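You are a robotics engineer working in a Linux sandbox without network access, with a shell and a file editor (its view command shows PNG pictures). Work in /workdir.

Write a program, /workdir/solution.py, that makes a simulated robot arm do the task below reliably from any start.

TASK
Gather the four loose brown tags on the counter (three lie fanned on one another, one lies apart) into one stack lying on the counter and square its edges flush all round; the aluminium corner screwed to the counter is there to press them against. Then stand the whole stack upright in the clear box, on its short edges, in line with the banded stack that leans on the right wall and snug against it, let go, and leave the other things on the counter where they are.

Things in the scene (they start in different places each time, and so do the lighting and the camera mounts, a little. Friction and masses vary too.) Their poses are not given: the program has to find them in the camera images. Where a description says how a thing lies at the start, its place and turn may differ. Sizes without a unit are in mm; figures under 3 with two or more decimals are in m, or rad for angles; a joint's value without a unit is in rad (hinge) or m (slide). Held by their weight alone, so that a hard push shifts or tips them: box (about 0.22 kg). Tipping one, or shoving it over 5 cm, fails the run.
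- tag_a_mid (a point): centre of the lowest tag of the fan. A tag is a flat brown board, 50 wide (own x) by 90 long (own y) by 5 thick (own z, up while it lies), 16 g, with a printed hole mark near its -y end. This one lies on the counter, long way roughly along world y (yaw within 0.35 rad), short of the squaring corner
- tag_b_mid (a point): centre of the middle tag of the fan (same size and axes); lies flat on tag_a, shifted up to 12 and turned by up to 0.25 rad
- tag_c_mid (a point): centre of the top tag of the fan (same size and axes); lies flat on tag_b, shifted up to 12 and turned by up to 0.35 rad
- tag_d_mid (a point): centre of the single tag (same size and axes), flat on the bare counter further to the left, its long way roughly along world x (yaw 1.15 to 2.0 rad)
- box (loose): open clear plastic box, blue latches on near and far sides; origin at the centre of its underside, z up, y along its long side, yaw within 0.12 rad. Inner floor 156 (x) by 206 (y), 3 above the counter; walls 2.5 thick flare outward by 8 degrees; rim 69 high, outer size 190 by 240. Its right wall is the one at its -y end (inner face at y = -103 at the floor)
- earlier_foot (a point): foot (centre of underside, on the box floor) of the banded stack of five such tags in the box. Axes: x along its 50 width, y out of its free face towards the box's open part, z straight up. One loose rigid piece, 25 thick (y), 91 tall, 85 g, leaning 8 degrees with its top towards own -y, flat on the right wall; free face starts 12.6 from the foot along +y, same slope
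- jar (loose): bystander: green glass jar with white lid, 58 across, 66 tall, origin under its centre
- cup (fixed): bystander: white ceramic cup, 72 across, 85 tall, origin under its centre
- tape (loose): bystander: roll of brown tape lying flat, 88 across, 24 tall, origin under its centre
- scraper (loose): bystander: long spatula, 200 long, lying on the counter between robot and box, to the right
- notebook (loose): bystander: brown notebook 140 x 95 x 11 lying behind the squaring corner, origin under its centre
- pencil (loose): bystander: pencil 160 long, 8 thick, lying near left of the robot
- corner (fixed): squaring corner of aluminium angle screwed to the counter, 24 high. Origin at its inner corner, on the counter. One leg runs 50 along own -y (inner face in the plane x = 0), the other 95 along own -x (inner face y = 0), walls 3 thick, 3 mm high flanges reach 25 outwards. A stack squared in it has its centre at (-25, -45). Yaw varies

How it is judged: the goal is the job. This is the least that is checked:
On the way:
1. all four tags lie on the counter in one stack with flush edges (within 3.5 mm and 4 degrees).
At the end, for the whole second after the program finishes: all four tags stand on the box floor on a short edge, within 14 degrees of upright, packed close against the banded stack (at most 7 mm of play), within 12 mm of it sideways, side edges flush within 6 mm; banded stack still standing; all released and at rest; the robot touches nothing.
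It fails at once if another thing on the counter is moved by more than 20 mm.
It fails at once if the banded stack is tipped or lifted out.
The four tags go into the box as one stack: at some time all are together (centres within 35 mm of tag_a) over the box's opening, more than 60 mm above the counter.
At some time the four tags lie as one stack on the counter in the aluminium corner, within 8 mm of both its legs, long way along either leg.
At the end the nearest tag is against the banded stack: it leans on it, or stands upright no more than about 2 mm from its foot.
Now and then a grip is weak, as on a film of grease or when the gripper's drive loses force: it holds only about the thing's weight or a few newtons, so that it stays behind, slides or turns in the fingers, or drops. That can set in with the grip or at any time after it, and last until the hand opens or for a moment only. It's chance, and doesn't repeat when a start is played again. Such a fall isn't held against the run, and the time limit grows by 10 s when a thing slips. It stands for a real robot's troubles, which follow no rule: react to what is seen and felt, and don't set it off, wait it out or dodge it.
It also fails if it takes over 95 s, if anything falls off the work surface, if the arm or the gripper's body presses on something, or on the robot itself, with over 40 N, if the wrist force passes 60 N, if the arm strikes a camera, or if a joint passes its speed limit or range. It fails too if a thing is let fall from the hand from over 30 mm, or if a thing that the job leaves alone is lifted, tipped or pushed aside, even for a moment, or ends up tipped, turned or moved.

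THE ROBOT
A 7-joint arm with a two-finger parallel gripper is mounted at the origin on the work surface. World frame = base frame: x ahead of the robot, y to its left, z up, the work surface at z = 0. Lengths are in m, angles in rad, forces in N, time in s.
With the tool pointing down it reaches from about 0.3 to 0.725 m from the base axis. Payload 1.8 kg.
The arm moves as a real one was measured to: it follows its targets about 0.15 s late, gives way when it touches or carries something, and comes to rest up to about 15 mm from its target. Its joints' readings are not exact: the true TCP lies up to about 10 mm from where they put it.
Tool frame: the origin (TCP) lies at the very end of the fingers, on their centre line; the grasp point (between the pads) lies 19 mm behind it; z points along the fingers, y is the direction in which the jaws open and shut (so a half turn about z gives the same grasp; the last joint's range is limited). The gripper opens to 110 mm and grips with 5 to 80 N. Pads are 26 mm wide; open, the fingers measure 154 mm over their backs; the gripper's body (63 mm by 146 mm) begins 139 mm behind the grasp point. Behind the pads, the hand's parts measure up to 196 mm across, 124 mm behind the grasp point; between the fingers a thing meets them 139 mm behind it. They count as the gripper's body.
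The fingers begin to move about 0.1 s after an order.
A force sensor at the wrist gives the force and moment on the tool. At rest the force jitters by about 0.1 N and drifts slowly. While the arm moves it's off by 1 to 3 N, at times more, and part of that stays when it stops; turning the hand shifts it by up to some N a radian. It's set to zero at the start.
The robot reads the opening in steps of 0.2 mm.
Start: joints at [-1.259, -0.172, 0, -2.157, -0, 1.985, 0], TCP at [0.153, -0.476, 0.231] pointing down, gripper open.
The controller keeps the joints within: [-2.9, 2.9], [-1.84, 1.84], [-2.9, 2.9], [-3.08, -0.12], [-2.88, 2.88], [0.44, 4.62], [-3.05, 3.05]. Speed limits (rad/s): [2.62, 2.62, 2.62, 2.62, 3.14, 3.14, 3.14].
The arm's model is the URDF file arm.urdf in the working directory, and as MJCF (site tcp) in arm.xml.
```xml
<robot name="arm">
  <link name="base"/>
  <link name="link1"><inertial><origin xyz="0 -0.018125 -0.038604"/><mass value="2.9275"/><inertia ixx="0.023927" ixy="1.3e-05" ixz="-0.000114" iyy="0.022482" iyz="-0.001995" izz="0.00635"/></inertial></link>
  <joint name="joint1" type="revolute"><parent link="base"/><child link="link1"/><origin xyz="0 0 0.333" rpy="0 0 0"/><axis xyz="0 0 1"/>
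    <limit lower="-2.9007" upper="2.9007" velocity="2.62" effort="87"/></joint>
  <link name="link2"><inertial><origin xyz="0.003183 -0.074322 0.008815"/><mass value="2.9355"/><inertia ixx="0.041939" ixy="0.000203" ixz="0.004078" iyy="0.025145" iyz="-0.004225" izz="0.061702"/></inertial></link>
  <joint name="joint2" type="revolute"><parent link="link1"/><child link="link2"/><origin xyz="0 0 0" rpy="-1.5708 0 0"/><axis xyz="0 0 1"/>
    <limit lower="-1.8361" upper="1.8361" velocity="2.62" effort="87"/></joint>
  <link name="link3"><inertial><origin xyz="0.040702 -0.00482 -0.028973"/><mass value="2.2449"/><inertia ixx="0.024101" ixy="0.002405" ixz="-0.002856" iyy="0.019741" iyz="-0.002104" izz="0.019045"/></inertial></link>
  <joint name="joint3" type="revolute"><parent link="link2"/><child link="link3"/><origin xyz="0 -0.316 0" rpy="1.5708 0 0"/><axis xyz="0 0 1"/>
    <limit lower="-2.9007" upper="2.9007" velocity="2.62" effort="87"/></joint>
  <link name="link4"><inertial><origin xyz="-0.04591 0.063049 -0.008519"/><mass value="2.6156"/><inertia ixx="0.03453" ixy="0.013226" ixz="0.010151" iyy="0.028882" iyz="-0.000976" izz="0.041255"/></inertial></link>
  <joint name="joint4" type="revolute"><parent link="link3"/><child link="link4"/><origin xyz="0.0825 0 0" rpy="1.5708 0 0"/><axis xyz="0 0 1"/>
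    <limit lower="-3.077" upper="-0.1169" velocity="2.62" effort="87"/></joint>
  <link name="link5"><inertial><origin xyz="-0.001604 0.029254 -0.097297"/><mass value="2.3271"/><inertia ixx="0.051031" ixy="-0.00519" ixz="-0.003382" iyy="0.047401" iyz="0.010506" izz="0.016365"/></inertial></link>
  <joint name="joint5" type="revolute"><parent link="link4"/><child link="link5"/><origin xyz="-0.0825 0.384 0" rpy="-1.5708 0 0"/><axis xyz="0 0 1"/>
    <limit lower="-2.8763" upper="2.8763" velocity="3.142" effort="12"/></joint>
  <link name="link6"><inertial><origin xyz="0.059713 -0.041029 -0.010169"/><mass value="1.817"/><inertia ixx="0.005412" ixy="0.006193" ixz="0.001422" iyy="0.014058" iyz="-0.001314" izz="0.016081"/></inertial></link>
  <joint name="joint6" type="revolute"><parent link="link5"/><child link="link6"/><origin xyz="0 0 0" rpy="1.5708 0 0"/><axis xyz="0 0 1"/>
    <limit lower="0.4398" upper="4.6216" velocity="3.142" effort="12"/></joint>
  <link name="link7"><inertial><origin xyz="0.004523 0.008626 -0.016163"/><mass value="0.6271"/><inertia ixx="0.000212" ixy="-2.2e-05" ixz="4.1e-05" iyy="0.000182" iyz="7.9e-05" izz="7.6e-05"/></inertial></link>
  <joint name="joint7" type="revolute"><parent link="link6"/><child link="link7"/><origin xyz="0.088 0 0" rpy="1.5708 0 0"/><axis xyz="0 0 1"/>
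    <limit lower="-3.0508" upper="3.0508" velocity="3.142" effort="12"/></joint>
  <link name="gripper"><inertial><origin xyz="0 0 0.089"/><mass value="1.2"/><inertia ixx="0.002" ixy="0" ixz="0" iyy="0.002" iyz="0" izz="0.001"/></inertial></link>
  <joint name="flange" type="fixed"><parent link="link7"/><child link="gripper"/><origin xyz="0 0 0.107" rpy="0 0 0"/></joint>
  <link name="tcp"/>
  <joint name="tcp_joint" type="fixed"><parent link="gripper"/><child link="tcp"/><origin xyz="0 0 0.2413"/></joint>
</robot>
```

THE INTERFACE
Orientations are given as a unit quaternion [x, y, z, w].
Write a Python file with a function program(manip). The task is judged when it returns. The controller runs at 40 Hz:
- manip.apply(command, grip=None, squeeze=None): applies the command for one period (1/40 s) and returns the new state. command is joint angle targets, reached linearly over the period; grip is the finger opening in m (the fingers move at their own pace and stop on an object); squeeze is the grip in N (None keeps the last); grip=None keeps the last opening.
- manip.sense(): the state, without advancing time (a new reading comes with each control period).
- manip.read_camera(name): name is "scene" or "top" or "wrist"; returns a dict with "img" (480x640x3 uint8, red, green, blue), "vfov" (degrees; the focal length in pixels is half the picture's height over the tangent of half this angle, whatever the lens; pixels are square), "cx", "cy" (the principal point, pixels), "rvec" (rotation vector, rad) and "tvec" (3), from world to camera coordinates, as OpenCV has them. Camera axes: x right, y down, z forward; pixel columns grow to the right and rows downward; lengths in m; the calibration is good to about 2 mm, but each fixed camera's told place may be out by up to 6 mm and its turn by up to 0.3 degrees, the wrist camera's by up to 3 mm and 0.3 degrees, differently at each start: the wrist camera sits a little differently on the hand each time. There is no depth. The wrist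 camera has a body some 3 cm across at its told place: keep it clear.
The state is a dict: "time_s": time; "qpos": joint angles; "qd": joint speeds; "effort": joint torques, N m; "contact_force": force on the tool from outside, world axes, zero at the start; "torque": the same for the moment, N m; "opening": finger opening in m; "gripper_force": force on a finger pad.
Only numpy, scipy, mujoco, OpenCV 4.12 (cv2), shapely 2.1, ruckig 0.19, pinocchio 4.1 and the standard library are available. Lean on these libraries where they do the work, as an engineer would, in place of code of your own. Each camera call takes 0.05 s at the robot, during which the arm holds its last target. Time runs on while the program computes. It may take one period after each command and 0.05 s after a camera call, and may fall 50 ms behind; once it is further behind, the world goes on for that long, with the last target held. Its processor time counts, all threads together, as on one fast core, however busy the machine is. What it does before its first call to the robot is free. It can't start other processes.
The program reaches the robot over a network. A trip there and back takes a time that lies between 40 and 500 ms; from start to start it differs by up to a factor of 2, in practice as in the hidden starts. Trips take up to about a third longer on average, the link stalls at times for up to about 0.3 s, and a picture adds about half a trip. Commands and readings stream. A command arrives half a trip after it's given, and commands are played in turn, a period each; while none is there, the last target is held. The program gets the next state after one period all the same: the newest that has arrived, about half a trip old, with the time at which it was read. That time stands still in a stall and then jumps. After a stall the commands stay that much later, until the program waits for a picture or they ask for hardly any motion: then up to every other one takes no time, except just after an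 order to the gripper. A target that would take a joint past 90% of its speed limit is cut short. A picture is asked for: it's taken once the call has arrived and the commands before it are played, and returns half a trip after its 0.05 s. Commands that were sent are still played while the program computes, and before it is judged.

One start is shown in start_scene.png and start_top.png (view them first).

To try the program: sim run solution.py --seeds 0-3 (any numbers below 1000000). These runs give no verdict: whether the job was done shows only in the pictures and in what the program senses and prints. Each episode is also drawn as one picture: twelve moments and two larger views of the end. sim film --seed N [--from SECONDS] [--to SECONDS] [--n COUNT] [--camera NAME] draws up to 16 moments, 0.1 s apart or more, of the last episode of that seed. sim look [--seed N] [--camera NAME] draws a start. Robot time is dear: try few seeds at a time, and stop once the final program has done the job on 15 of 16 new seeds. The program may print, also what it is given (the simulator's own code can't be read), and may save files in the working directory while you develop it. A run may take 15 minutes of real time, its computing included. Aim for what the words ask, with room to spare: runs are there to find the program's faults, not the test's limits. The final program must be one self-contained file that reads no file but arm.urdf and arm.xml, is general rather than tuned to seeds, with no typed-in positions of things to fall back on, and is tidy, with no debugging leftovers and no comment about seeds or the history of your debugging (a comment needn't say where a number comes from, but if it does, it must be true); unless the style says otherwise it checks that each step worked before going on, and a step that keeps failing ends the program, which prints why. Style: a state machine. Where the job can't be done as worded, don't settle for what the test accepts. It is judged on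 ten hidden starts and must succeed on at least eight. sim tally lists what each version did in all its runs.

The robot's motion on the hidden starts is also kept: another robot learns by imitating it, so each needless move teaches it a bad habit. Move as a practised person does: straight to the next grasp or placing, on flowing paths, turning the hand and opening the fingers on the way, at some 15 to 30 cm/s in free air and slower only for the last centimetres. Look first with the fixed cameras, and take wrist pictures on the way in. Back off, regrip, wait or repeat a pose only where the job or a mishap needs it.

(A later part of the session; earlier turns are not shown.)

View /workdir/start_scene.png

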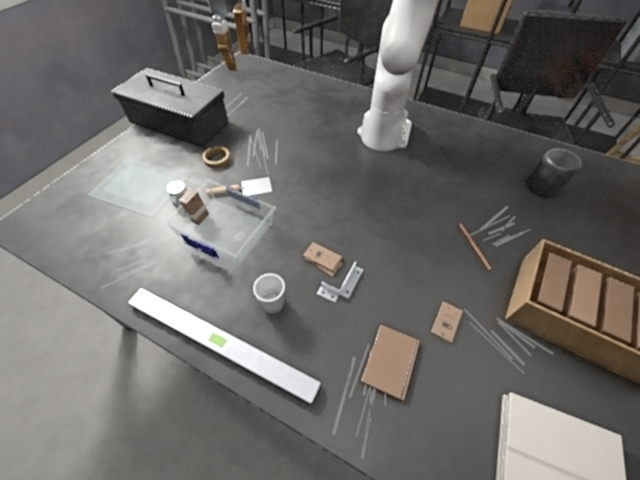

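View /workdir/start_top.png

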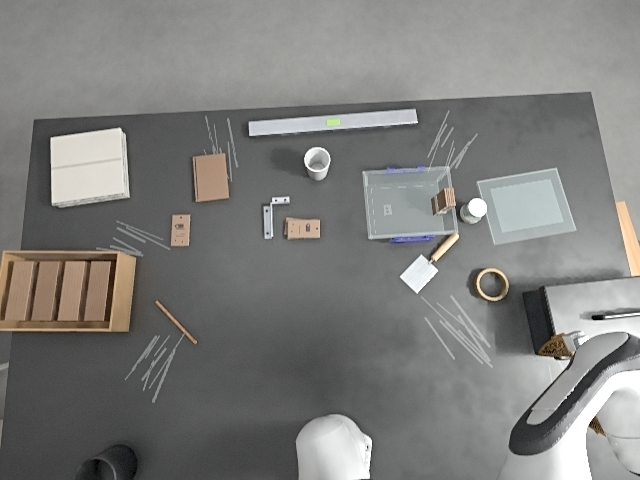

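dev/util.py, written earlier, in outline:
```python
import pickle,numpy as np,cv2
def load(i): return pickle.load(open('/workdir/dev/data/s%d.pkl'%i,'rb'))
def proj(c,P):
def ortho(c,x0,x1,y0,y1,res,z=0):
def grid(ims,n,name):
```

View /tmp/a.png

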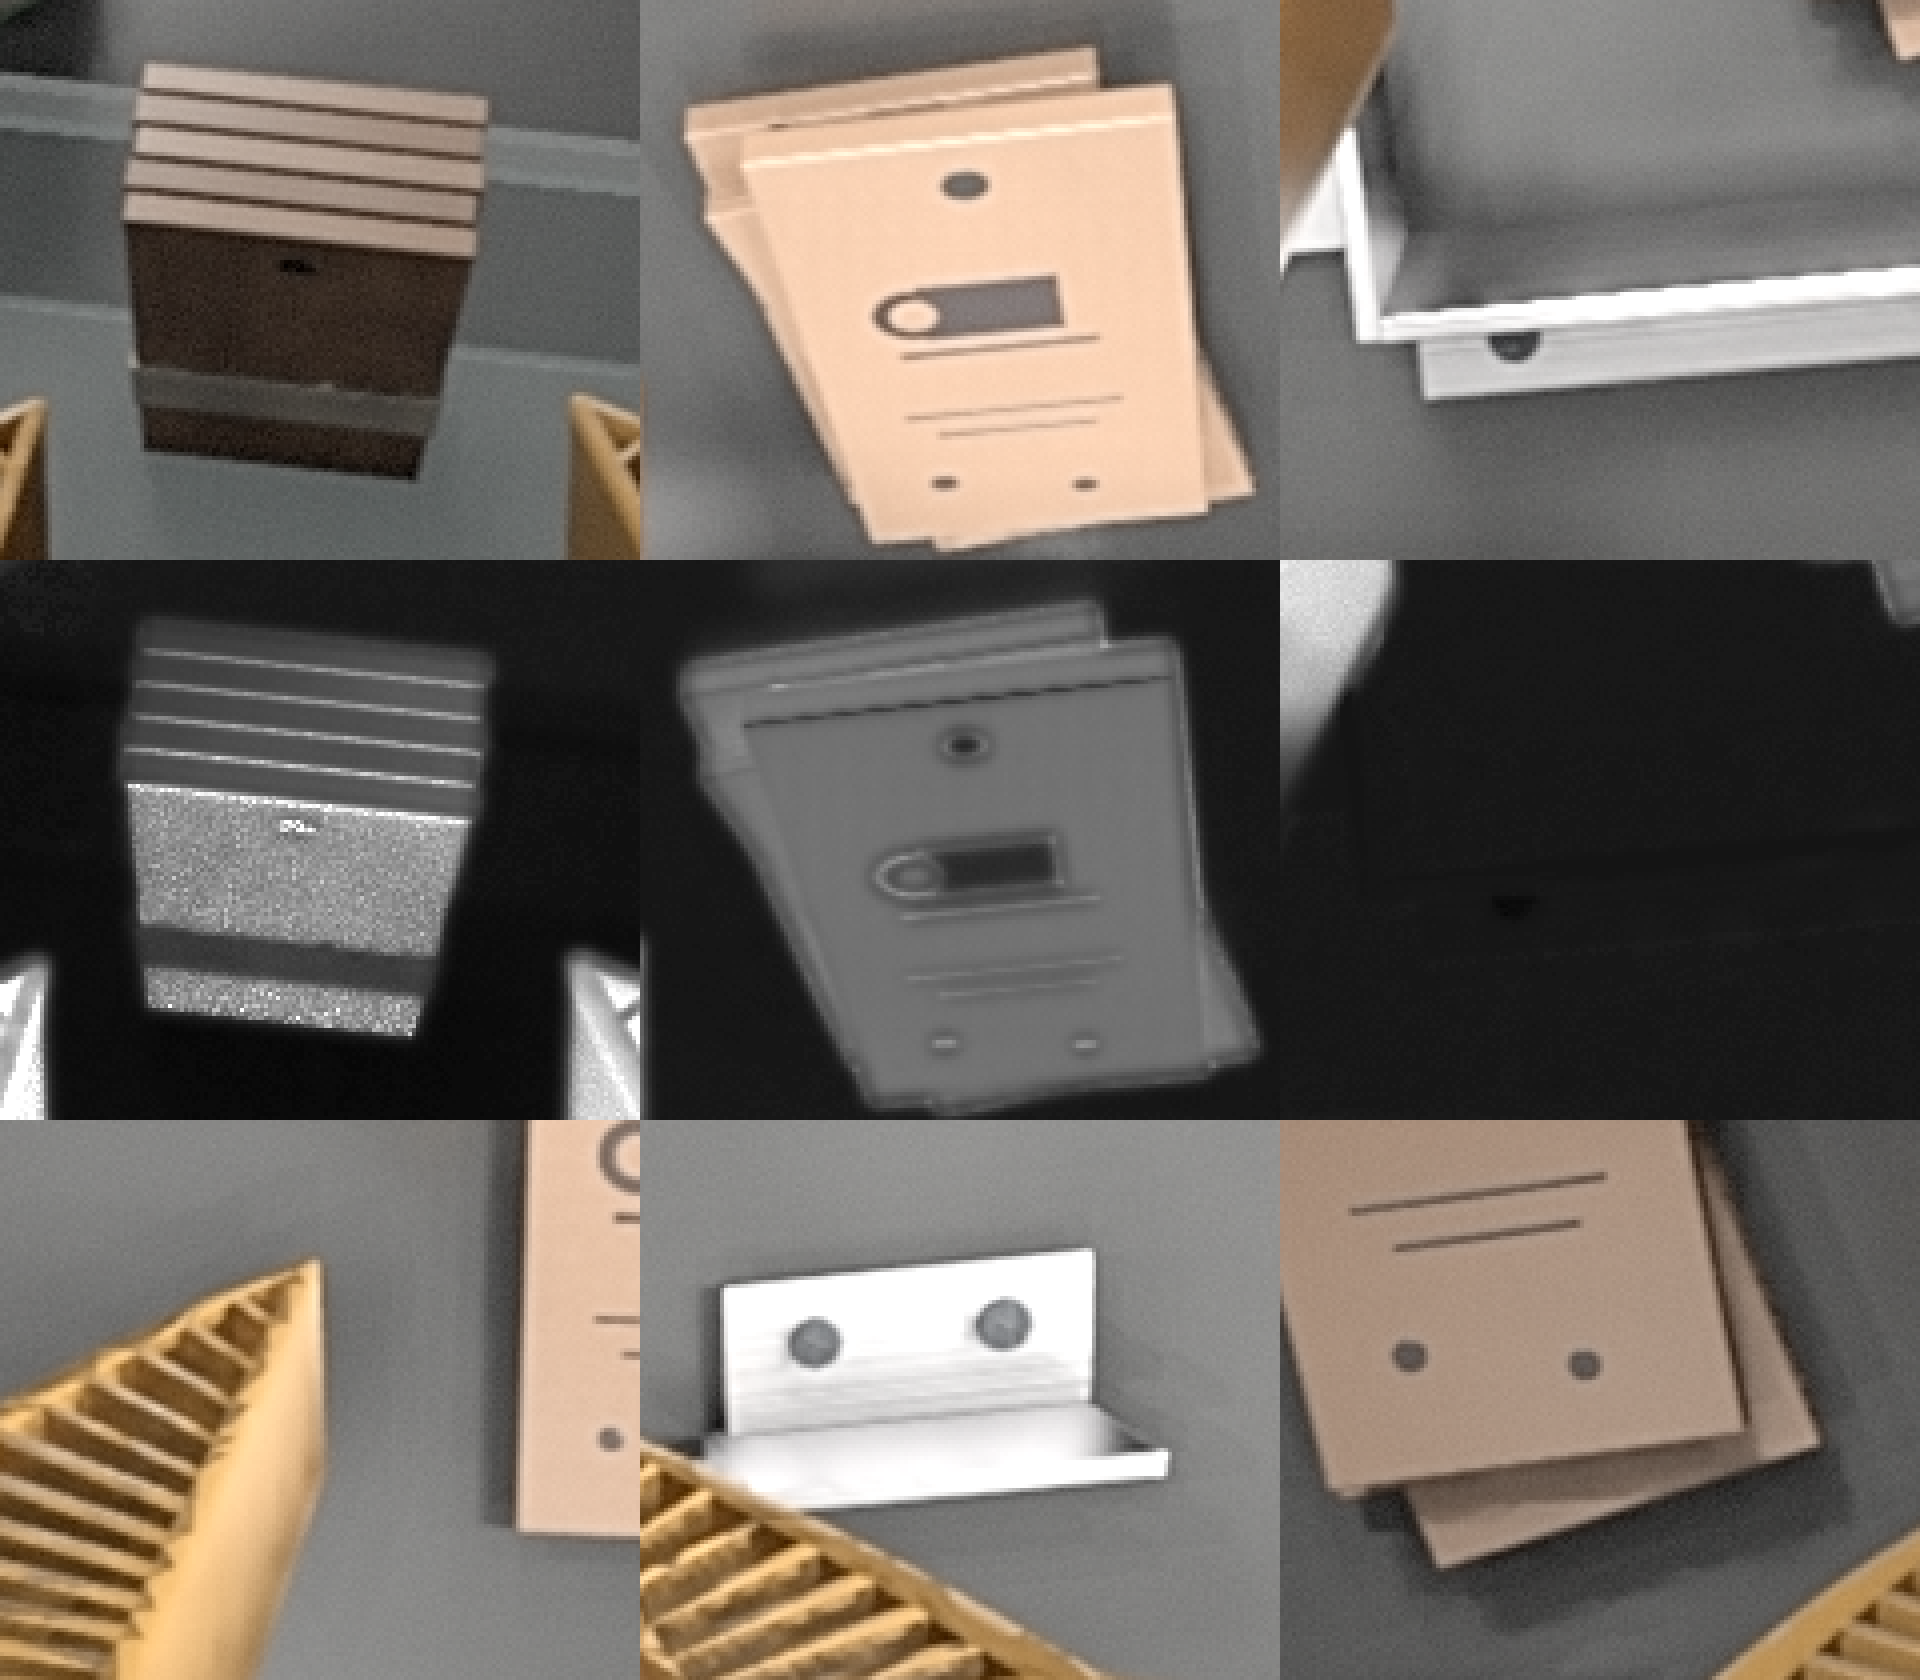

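```bash
cd /workdir/dev; python - <<'E'
from util import *
log,pics=pickle.load(open('data/ex1.pkl','rb'))
ims=[]
for i,z in((1,.003),(1,.024),(3,.003),(3,.024)):
    a=ortho(pics[i],.47,.63,.17,.29,.00025,z).copy()
    for k in range(0,480,40): a[::4,k]=(255,0,0)
    for k in range(0,640,40): a[k,::4]=(255,0,0)
    ims.append(a)
grid(ims,4,'/tmp/a.png')
E
```

View /tmp/a.png

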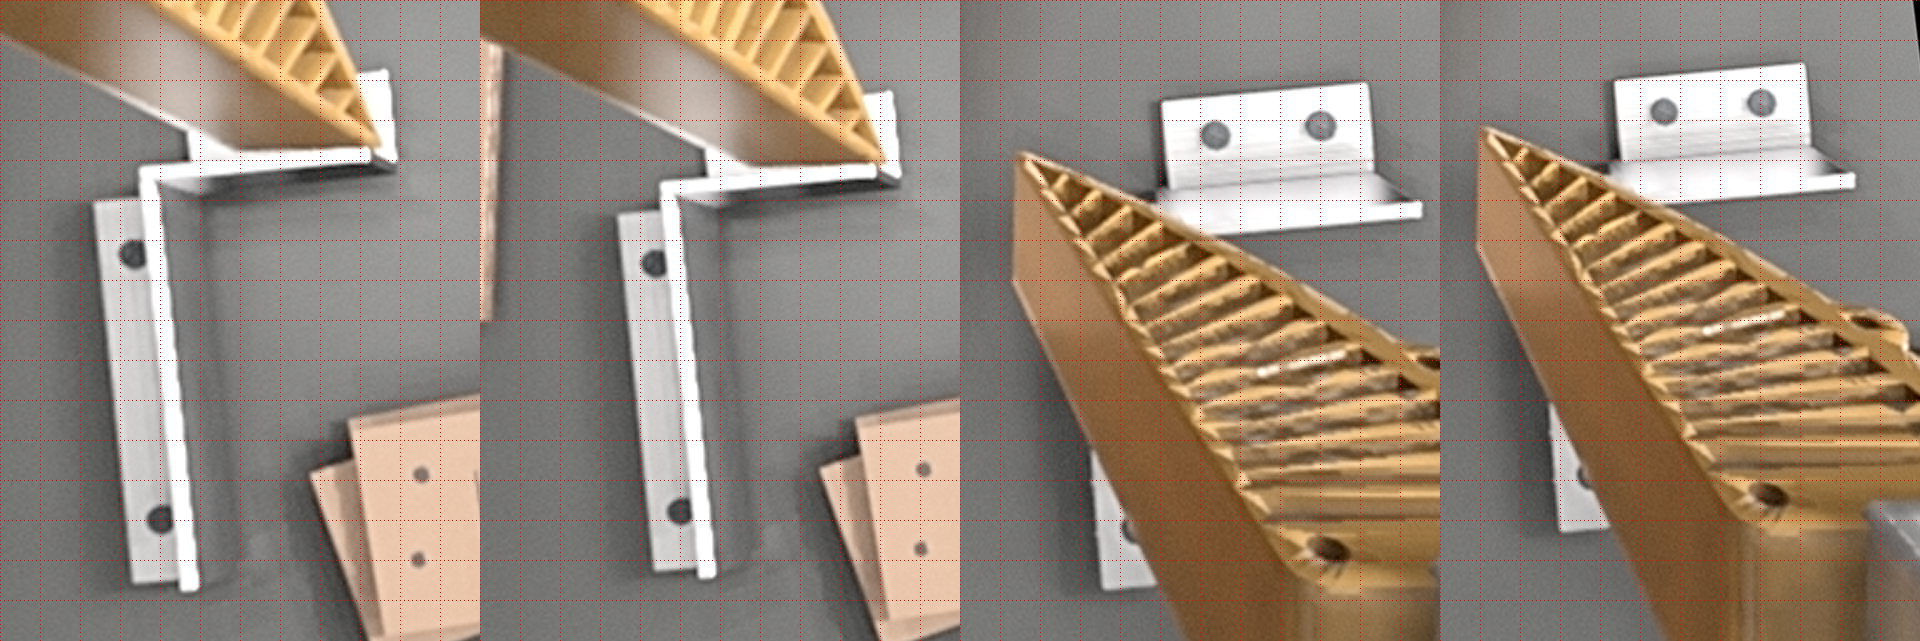

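```bash
cd /workdir/dev; cat > parts/3_vision.py <<'E'


# ---------------------------------------------------------------- vision

def to_world(pose, points):
    """Points given in the frame of a thing at `pose` (x, y, z, yaw, tilt), in the world frame."""
    return np.asarray(points, float) @ turn(*pose[3:]).T + pose[:3]


def to_local(pose, points):
    return (np.asarray(points, float) - pose[:3]) @ turn(*pose[3:])


def wrap_half(angle):
    return (angle + np.pi / 2) % np.pi - np.pi / 2


def sample(image, uv):
    uv = uv.astype(np.float32)
    return cv2.remap(image, uv[..., 0], uv[..., 1], cv2.INTER_LINEAR, borderMode=cv2.BORDER_REPLICATE)


class View:
    """One picture with its camera model."""

    def __init__(self, shot):
        self.rgb = shot["img"].astype(np.float32)
        self.axes = cv2.Rodrigues(np.array(shot["rvec"], float))[0]
        self.eye = -self.axes.T @ np.array(shot["tvec"], float)
        self.focal = self.rgb.shape[0] / 2 / np.tan(np.radians(shot["vfov"]) / 2)
        self.middle = np.array([shot["cx"], shot["cy"]])
        red, green, blue = cv2.split(self.rgb)
        self.light = 0.3 * red + 0.59 * green + 0.11 * blue
        cast = np.median((red - blue)[::8, ::8] / (self.light[::8, ::8] + 5))
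        self.warmth = cv2.GaussianBlur(red - blue - cast * self.light, (0, 0), 0.8)
        self.tint = self.warmth / (cv2.GaussianBlur(self.light, (0, 0), 1.2) + 10)
        self.hidden = np.zeros(self.light.shape, np.uint8)

    def project(self, points):
        p = (points - self.eye) @ self.axes.T
        return p[..., :2] / p[..., 2:] * self.focal + self.middle

    def on_plane(self, uv, z):
        uv = np.asarray(uv, float)
        ray = np.concatenate([(uv - self.middle) / self.focal, np.ones_like(uv[..., :1])], -1) @ self.axes
        return self.eye + ray * (z - self.eye[2]) / ray[..., 2:]

    def sees(self, uv):
        size = np.array(self.light.shape[::-1])
        pixel = np.clip(uv, 0, size - 1).astype(int)
        return np.all((uv > 3) & (uv < size - 4), -1) & (self.hidden[pixel[..., 1], pixel[..., 0]] == 0)

    def hide(self, points, margin=3):
        """Marks what lies behind a convex body as unseen."""
        hull = cv2.convexHull(self.project(points).round().astype(np.int32))
        cv2.fillConvexPoly(self.hidden, hull, 1)
        cv2.polylines(self.hidden, [hull], True, 1, 2 * margin)

    def plan(self, image, centre, half, pitch, z):
        """`image` resampled on a level square grid (rows along x, columns along y), and that grid."""
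        steps = np.arange(-half, half + pitch / 2, pitch)
        grid = np.stack(np.meshgrid(centre[0] + steps, centre[1] + steps, [z], indexing="ij"), -1)[:, :, 0]
        return sample(image, self.project(grid)), grid

    def blobs(self, mask, z, min_area):
        """Outlines of the mask's patches, laid on the plane at height z."""
        contours = cv2.findContours(mask.astype(np.uint8), cv2.RETR_EXTERNAL, cv2.CHAIN_APPROX_NONE)[0]
        found = (Blob(self.on_plane(c[:, 0], z)) for c in contours if len(c) > 20)
        return [blob for blob in found if blob.area > min_area]

    def brown(self):
        """Patches of tag colour, without thin things such as the pencil."""
        mask = cv2.morphologyEx((self.tint > 0.17).astype(np.uint8), cv2.MORPH_CLOSE, np.ones((3, 3)))
        mask[self.hidden > 0] = 0
        contours = cv2.findContours(mask, cv2.RETR_CCOMP, cv2.CHAIN_APPROX_SIMPLE)[0]
        for contour in contours:
            if cv2.contourArea(contour) < 200:
                cv2.drawContours(mask, [contour], 0, 1, -1)
        return cv2.morphologyEx(mask, cv2.MORPH_OPEN, cv2.getStructuringElement(cv2.MORPH_ELLIPSE, (9, 9)))


class Blob:
    """An outline on a level plane and the rectangle round it, whose long way is along its own y."""

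    def __init__(self, outline):
        self.outline = outline
        flat = (outline[:, :2] * 1000).astype(np.float32)
        self.area = cv2.contourArea(flat) * 1e-6
        centre, size, angle = cv2.minAreaRect(flat)
        self.centre = np.array(centre) / 1000
        self.width, self.length = np.sort(size) / 1000
        self.yaw = wrap_half(np.radians(angle + (90 if size[0] > size[1] else 0)))

    def pose(self):
        return np.array([*self.centre, 0, self.yaw, 0])


def block(x, y, z):
    """Corners of a cuboid spanning the given intervals."""
    return np.array([[a, b, c] for a in x for b in y for c in z], float)


class Edges:
    """Sample points on a model's edges, each with the edge's direction and the direction out of the thing."""

    FACES = [(0, 1, 3, 2), (4, 6, 7, 5), (0, 4, 5, 1), (2, 3, 7, 6), (0, 2, 6, 4), (1, 5, 7, 3)]

    def __init__(self, segments, pitch=0.003):
        rows = []
        for a, b, inside in np.array(segments, float):
            count = max(int(np.linalg.norm(b - a) / pitch), 2)
            along = (b - a) / np.linalg.norm(b - a)
            rows += [(a + (b - a) * (i + 1) / (count + 1), along, inside) for i in range(count)]
        self.points, self.along, self.inside = np.array(rows).transpose(1, 0, 2)

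    @classmethod
    def silhouette(cls, corners, eye, pitch=0.003):
        """The outline of a block seen from `eye`, both in the block's frame."""
        centre, rim = corners.mean(0), set()
        for face in cls.FACES:
            a, b, c = corners[list(face[:3])]
            if np.cross(b - a, c - b) @ (eye - a) > 0:
                rim ^= {frozenset(pair) for pair in zip(face, face[1:] + face[:1])}
        return cls([(*corners[sorted(pair)], centre) for pair in rim], pitch)

    def normals(self, view, pose):
        """Pixels of the sample points and the unit normals that point out of the thing."""
        uv = view.project(to_world(pose, self.points))
        along = view.project(to_world(pose, self.points + 1e-3 * self.along)) - uv
        normal = along[:, ::-1] * [1, -1] / np.linalg.norm(along, axis=1, keepdims=True)
        outward = np.sum(normal * (uv - view.project(to_world(pose, self.inside))), axis=1)
        return uv, normal * np.sign(outward)[:, None]


def find_steps(image, uv, normal, reach, either_way):
    """Offsets along the normals of the steepest outward fall in the image, and how steep it is."""
    offsets = np.arange(-reach - 1, reach + 1.01, 0.5)
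    line = uv[:, None] + offsets[:, None] * normal[:, None]
    side = normal[:, None, ::-1] * [1, -1]
    profile = sum(sample(image, line + k * side) for k in (-1, 0, 1)) / 3
    fall = profile[:, :-2] - profile[:, 2:]
    fall = np.abs(fall) if either_way else fall
    rows, best = np.arange(len(uv)), 1 + fall[:, 1:-1].argmax(1)
    before, peak, after = (fall[rows, best + k] for k in (-1, 0, 1))
    shift = np.clip((after - before) / (2 * np.maximum(2 * peak - before - after, 1e-6)), -1, 1)
    return offsets[best + 1] + 0.5 * shift, np.where(peak >= np.maximum(before, after), peak, 0)


def fit_edges(view, edges_at, guess, doubt, passes):
    """Refines a pose by matching model edges to the picture.

    `doubt` is the guess's uncertainty and each pass is (image, reach in pixels, either_way).
    Returns the pose and the share of the edge points in view that found an edge.
    """
    pose, doubt, support = np.array(guess, float), np.array(doubt, float), 0.0
    for image, reach, either_way in passes:
        edges = edges_at(to_local(pose, view.eye))
        uv, normal = edges.normals(view, pose)
        seen = view.sees(uv)
        offset, strength = find_steps(image, uv, normal, reach, either_way)
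        usable = seen & (strength > 0.15 * np.percentile(strength, 80))
        if usable.sum() < 8:
            return pose, 0.0
        moved = [view.project(to_world(pose + 1e-4 * axis, edges.points)) - uv for axis in np.eye(5)]
        jac = np.sum(np.array(moved) * normal, axis=2).T / 1e-4 * doubt
        drift, change = (pose - guess) / doubt, np.zeros(5)
        for scale in np.geomspace(reach, max(reach / 6, 0.5), 6):
            weight = usable / (1 + ((offset - jac @ change) / scale) ** 2) ** 2
            change = np.linalg.solve(jac.T * weight @ jac + np.eye(5), jac.T @ (weight * offset) - drift)
        pose += change * doubt
        support = np.sum(usable & (np.abs(offset - jac @ change) < 1.0)) / seen.sum()
    return pose, support


def fit_brown(view, corners, guess, doubt, reach):
    """Fits a brown block: first to its colour, which is blurred, then to the sharper brightness edges."""
    tint = np.minimum(view.tint, 0.35)
    passes = [(tint, reach, False), (tint, reach / 2, False), (tint, 3, False), (view.light, 3, True),
              (view.light, 2, True)]
    return fit_edges(view, lambda eye: Edges.silhouette(corners, eye), guess, doubt, passes)


def tag_block(count=1):
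    return block((-TAG_W / 2, TAG_W / 2), (-TAG_L / 2, TAG_L / 2), (0, count * TAG_T))


def banded_block():
    corners = block((-TAG_W / 2, TAG_W / 2), (-BANDED_T / 2, BANDED_T / 2), (0, BANDED_H))
    corners[:, 1] -= corners[:, 2] * np.tan(LEAN)
    return corners


def corner_edges(walls=True):
    """The bright outlines of the corner: its flanges and the tops of its walls."""
    long, short, wall, high, flange = LONG_LEG, SHORT_LEG, 0.003, CORNER_H, 0.025
    mid_long, mid_short = (-long / 2, flange / 2, wall), (flange / 2, -short / 2, wall)
    segments = [((-long, flange, wall), (0, flange, wall), mid_long),
                ((-long, 0.012, wall), (-long, flange, wall), mid_long),
                ((0, 0.012, wall), (0, flange, wall), mid_long),
                ((flange, -short, wall), (flange, 0, wall), mid_short),
                ((0.012, -short, wall), (flange, -short, wall), mid_short),
                ((0.012, 0, wall), (flange, 0, wall), mid_short)]
    if walls:
        top_long, top_short = (-long / 2, wall / 2, high), (wall / 2, -short / 2, high)
        segments += [((-long, 0, high), (0, 0, high), top_long),
                     ((0, -short, high), (0, 0, high), top_short),
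                     *[((-long, 0, high), (-long, wall, high), top_long)] * 3,
                     *[((0, -short, high), (wall, -short, high), top_short)] * 3]
    return Edges(segments)


def find_corner(view, near):
    """Finds the corner near a point by matching its bright flanges."""
    pitch = 0.002
    plan, grid = view.plan(view.light * (view.tint < 0.17), near, 0.22, pitch, 0.003)
    plan = np.maximum(plan, np.median(plan))
    steps = np.arange(-36, 37) * pitch
    cells = np.stack(np.meshgrid(steps, steps, [0], indexing="ij"), -1)[:, :, 0]
    anchor, best = np.array([-0.035, -0.012, 0]), (-1.0, None)
    for yaw in np.arange(-0.48, 0.5, 0.06):
        x, y, _ = (cells @ turn(yaw) + anchor).transpose(2, 0, 1)
        shape = (x > -LONG_LEG) & (x < 0) & (y > 0) & (y < 0.025) | (y > -SHORT_LEG) & (y < 0) & (x > 0) & (x < 0.025)
        _, score, _, (col, row) = cv2.minMaxLoc(cv2.matchTemplate(plan, shape.astype(np.float32), cv2.TM_CCOEFF_NORMED))
        if score > best[0]:
            origin = grid[row + 36, col + 36] - turn(yaw) @ anchor
            best = (score, np.array([origin[0], origin[1], 0, yaw, 0]))
    if best[0] < 0.5:
        return None
    passes = [(view.light, 2, False)] * 2
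    return fit_edges(view, lambda eye: corner_edges(False), best[1], [0.004, 0.004, 1e-5, 0.05, 1e-5], passes)[0]


def find_box(view):
    """Finds the box from its two blue latches and its pale rim."""
    mask = cv2.morphologyEx((view.tint < -0.16).astype(np.uint8), cv2.MORPH_CLOSE, np.ones((5, 15)))
    latches = [b for b in view.blobs(mask, BOX_H - 0.01, 3e-4) if on_counter(b.centre) and 0.07 < b.length < 0.15]
    pairs = [(a, b) for a in latches for b in latches
             if 0.17 < b.centre[0] - a.centre[0] < 0.22 and abs(b.centre[1] - a.centre[1]) < 0.05]
    if not pairs:
        return None
    near, far = max(pairs, key=lambda pair: pair[0].area + pair[1].area)
    across = far.centre - near.centre
    guess = np.array([*(near.centre + far.centre) / 2, 0, np.arctan2(across[1], across[0]), 0])
    rim = block((-BOX_W / 2, BOX_W / 2), (-BOX_L / 2, BOX_L / 2), [BOX_H])[[0, 1, 3, 2]]
    edges = Edges([(a, b, (0, 0, BOX_H)) for a, b in zip(rim, np.roll(rim, 1, 0))], 0.006)
    passes = [(view.light, reach, False) for reach in (7, 4, 2)]
    return fit_edges(view, lambda eye: edges, guess, [0.01, 0.01, 1e-5, 0.1, 1e-5], passes)[0]


def find_banded(view, box):
    """The banded stack's foot: it stands flat on the box's right wall, so only its sideways place is open."""
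    foot_y, best = -BOX_FLOOR_L / 2 + BANDED_T / 2, (0.0, None)
    face = np.array([[x, -z * np.tan(LEAN), z] for x in np.linspace(-0.024, 0.024, 9) for z in (0.07, 0.08, BANDED_H)])
    for x in np.arange(-0.055, 0.055, 0.001):
        foot = np.array([*to_world(box, [x, foot_y, BOX_FLOOR_Z]), box[3], 0])
        score = np.minimum(sample(view.tint, view.project(to_world(foot, face))[None]), 0.3).mean()
        if score > best[0]:
            best = (score, foot)
    if best[0] < 0.17:
        return None
    return fit_brown(view, banded_block(), best[1], [0.004, 0.002, 1e-5, 0.01, 1e-5], 3)[0]


def on_counter(point):
    return point[0] > 0.15 and 0.28 < np.hypot(*point[:2]) < 0.8
E
cat >> parts/1_head.py <<'E'

TAG_W, TAG_L, TAG_T = 0.050, 0.090, 0.005
LONG_LEG, SHORT_LEG, CORNER_H = 0.095, 0.050, 0.024
BOX_W, BOX_L, BOX_H = 0.190, 0.240, 0.069
BOX_FLOOR_W, BOX_FLOOR_L, BOX_FLOOR_Z = 0.156, 0.206, 0.003
BANDED_T, BANDED_H, LEAN = 0.0252, 0.091, np.radians(8)

FREE_SPEED, TURN_SPEED = 0.28, 1.1
E
cat >> util.py <<'E'
def parts():
    import glob
    return ''.join(open(f).read() for f in sorted(glob.glob('/workdir/dev/parts/*.py')))
def draw(img,uv,col=(0,255,0),k=1):
    for p in uv.reshape(-1,2): cv2.circle(img,tuple(int(round(((x+.5)*k-.5)*16)) for x in p),14,col,-1,cv2.LINE_AA,4)
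E
cat > t1.py <<'E'
from util import *
import time
exec(parts())
ims=[]
for i in range(20):
    d=load(i);t0=time.process_time();v=View(d['top'])
    bl=[b for b in v.blobs(v.brown(),.005,2e-3) if on_counter(b.centre)]
    tags=[b for b in bl if b.length<.125 and b.area<.008 and b.area>.0035]
    fan=min([b for b in tags if abs(b.yaw)<.8 and b.centre[1]>-.05],key=lambda b:b.centre[1])
    c=find_corner(v,fan.centre);box=find_box(v);bd=find_banded(v,box) if box is not None else None
    print(i,'%.3f'%(time.process_time()-t0),[(b.centre.round(3),round(b.width*1e3),round(b.length*1e3),round(b.area*1e6),round(b.yaw,2)) for b in bl].__str__().replace('np.float64','').replace('array',''))
    print('   ',c,box,bd,to_local(c,[*fan.centre,0]),to_local(box,bd[:3]) if bd is not None else '',to_local(c,to_world(box,[0,.12,0])))
    im=cv2.resize(d['top']['img'],None,fx=2,fy=2,interpolation=cv2.INTER_CUBIC)
    for b in tags: draw(im,v.project(b.outline[::4]),k=2)
    draw(im,v.project(to_world(c,corner_edges(False).points[::2])),(255,0,0),2)
    if box is not None:draw(im,v.project(to_world(box,block(np.linspace(-.095,.095,9),(-.12,.12),[.069]))),(255,0,0),2)
    if bd is not None:draw(im,v.project(to_world(bd,Edges.silhouette(banded_block(),to_local(bd,v.eye)).points[::2])),(0,255,0),2)
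    ims.append(im[300:630,300:960])
grid(ims[:15],3,'/tmp/a.png')
E
python t1.py
```

View /tmp/a.png

```text
0 0.071 [(([ 0.21 , -0.594]), 65, 86, 3573, (-0.15)), (([ 0.383, -0.301]), 27, 100, 2279, (0.39)), (([0.501, 0.159]), 57, 99, 4950, (0.22)), (([0.596, 0.326]), 45, 86, 3334, (1.5))]
Traceback (most recent call last):
  File "/workdir/dev/t1.py", line 12, in <module>
    print('   ',c,box,bd,to_local(c,[*fan.centre,0]),to_local(box,bd[:3]) if bd is not None else '',to_local(c,to_world(box,[0,.12,0])))
                                                                                                               ~~~~~~~~^^^^^^^^^^^^^^^
  File "<string>", line 174, in to_world
TypeError: 'NoneType' object is not subscriptable
```

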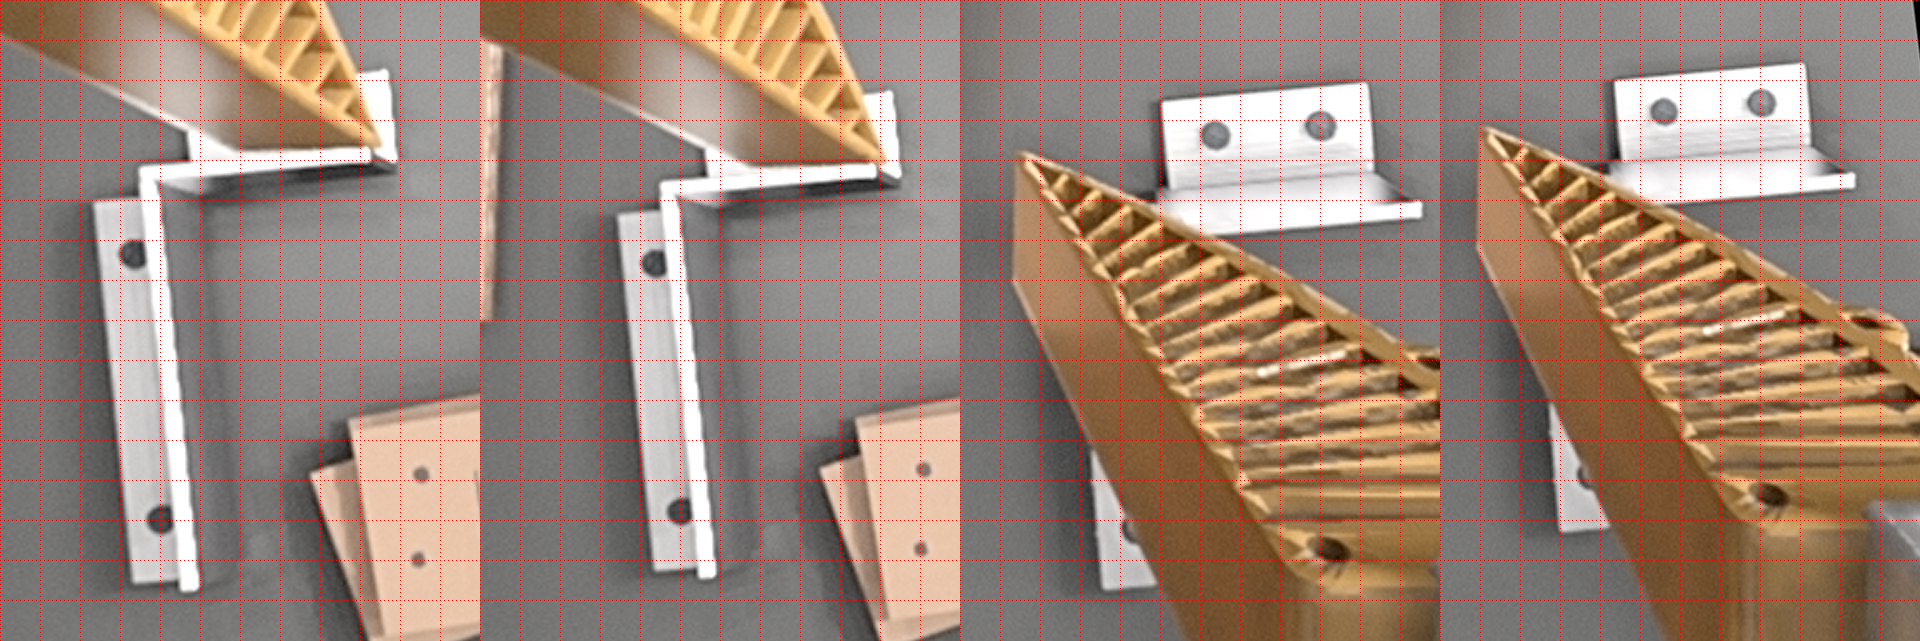

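```bash
cd /workdir/dev; python - <<'E'
from util import *
exec(parts())
ims=[]
for i in range(20):
    v=View(load(i)['top']);t=v.tint[120:340,130:510]
    im=np.zeros(t.shape+(3,),np.uint8)+60
    for th,c in((.06,(90,60,0)),(.12,(150,100,0)),(.17,(220,150,0)),(.25,(255,255,0)),(.35,(255,255,255))): im[t>th]=c
    for th,c in((.06,(0,0,130)),(.1,(0,0,255)),(.16,(0,150,255)),(.25,(0,255,255))): im[t<-th]=c
    ims.append(im)
grid(ims,4,'/tmp/a.png')
E
```

View /tmp/a.png

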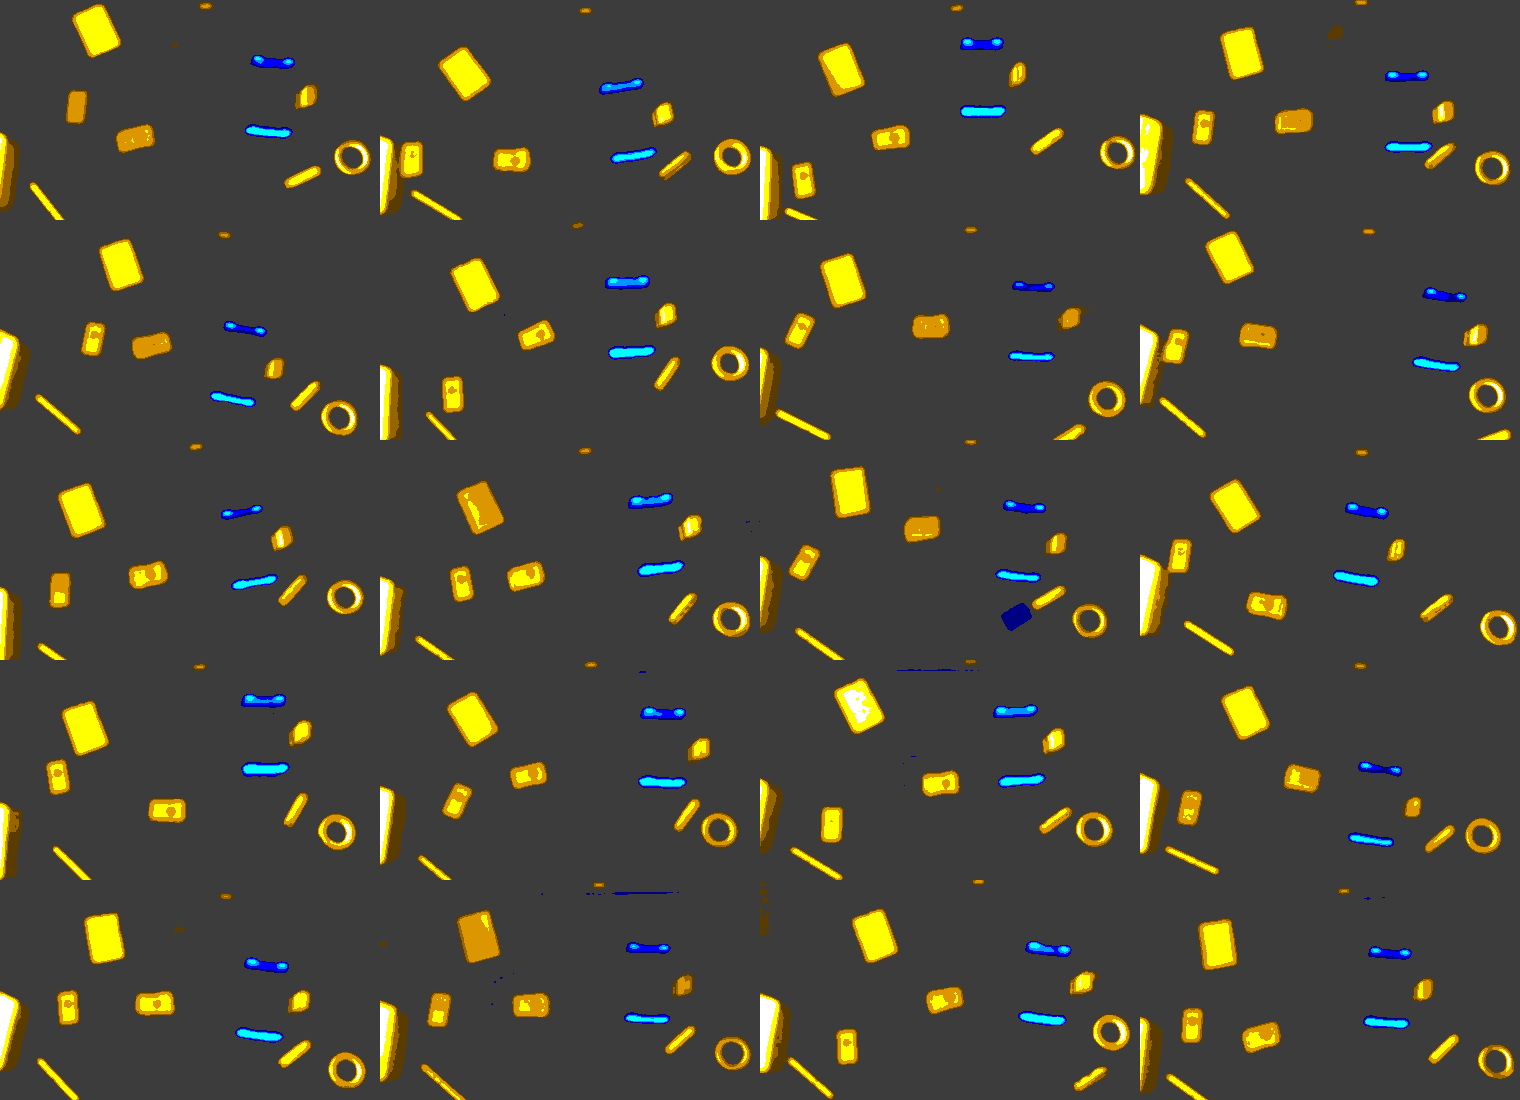

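```bash
cd /workdir/dev; python - <<'E'
from util import *
ims=[]
for n in ('top','scene'):
  for i in (1,7,11,15):
    a=ortho(load(i)[n],.3,.62,.32,.56,.0005).copy()
    for k in range(0,480,40): a[::4,k]=(255,0,0)
    ims.append(a)
grid(ims,4,'/tmp/a.png')
E
```

View /tmp/a.png

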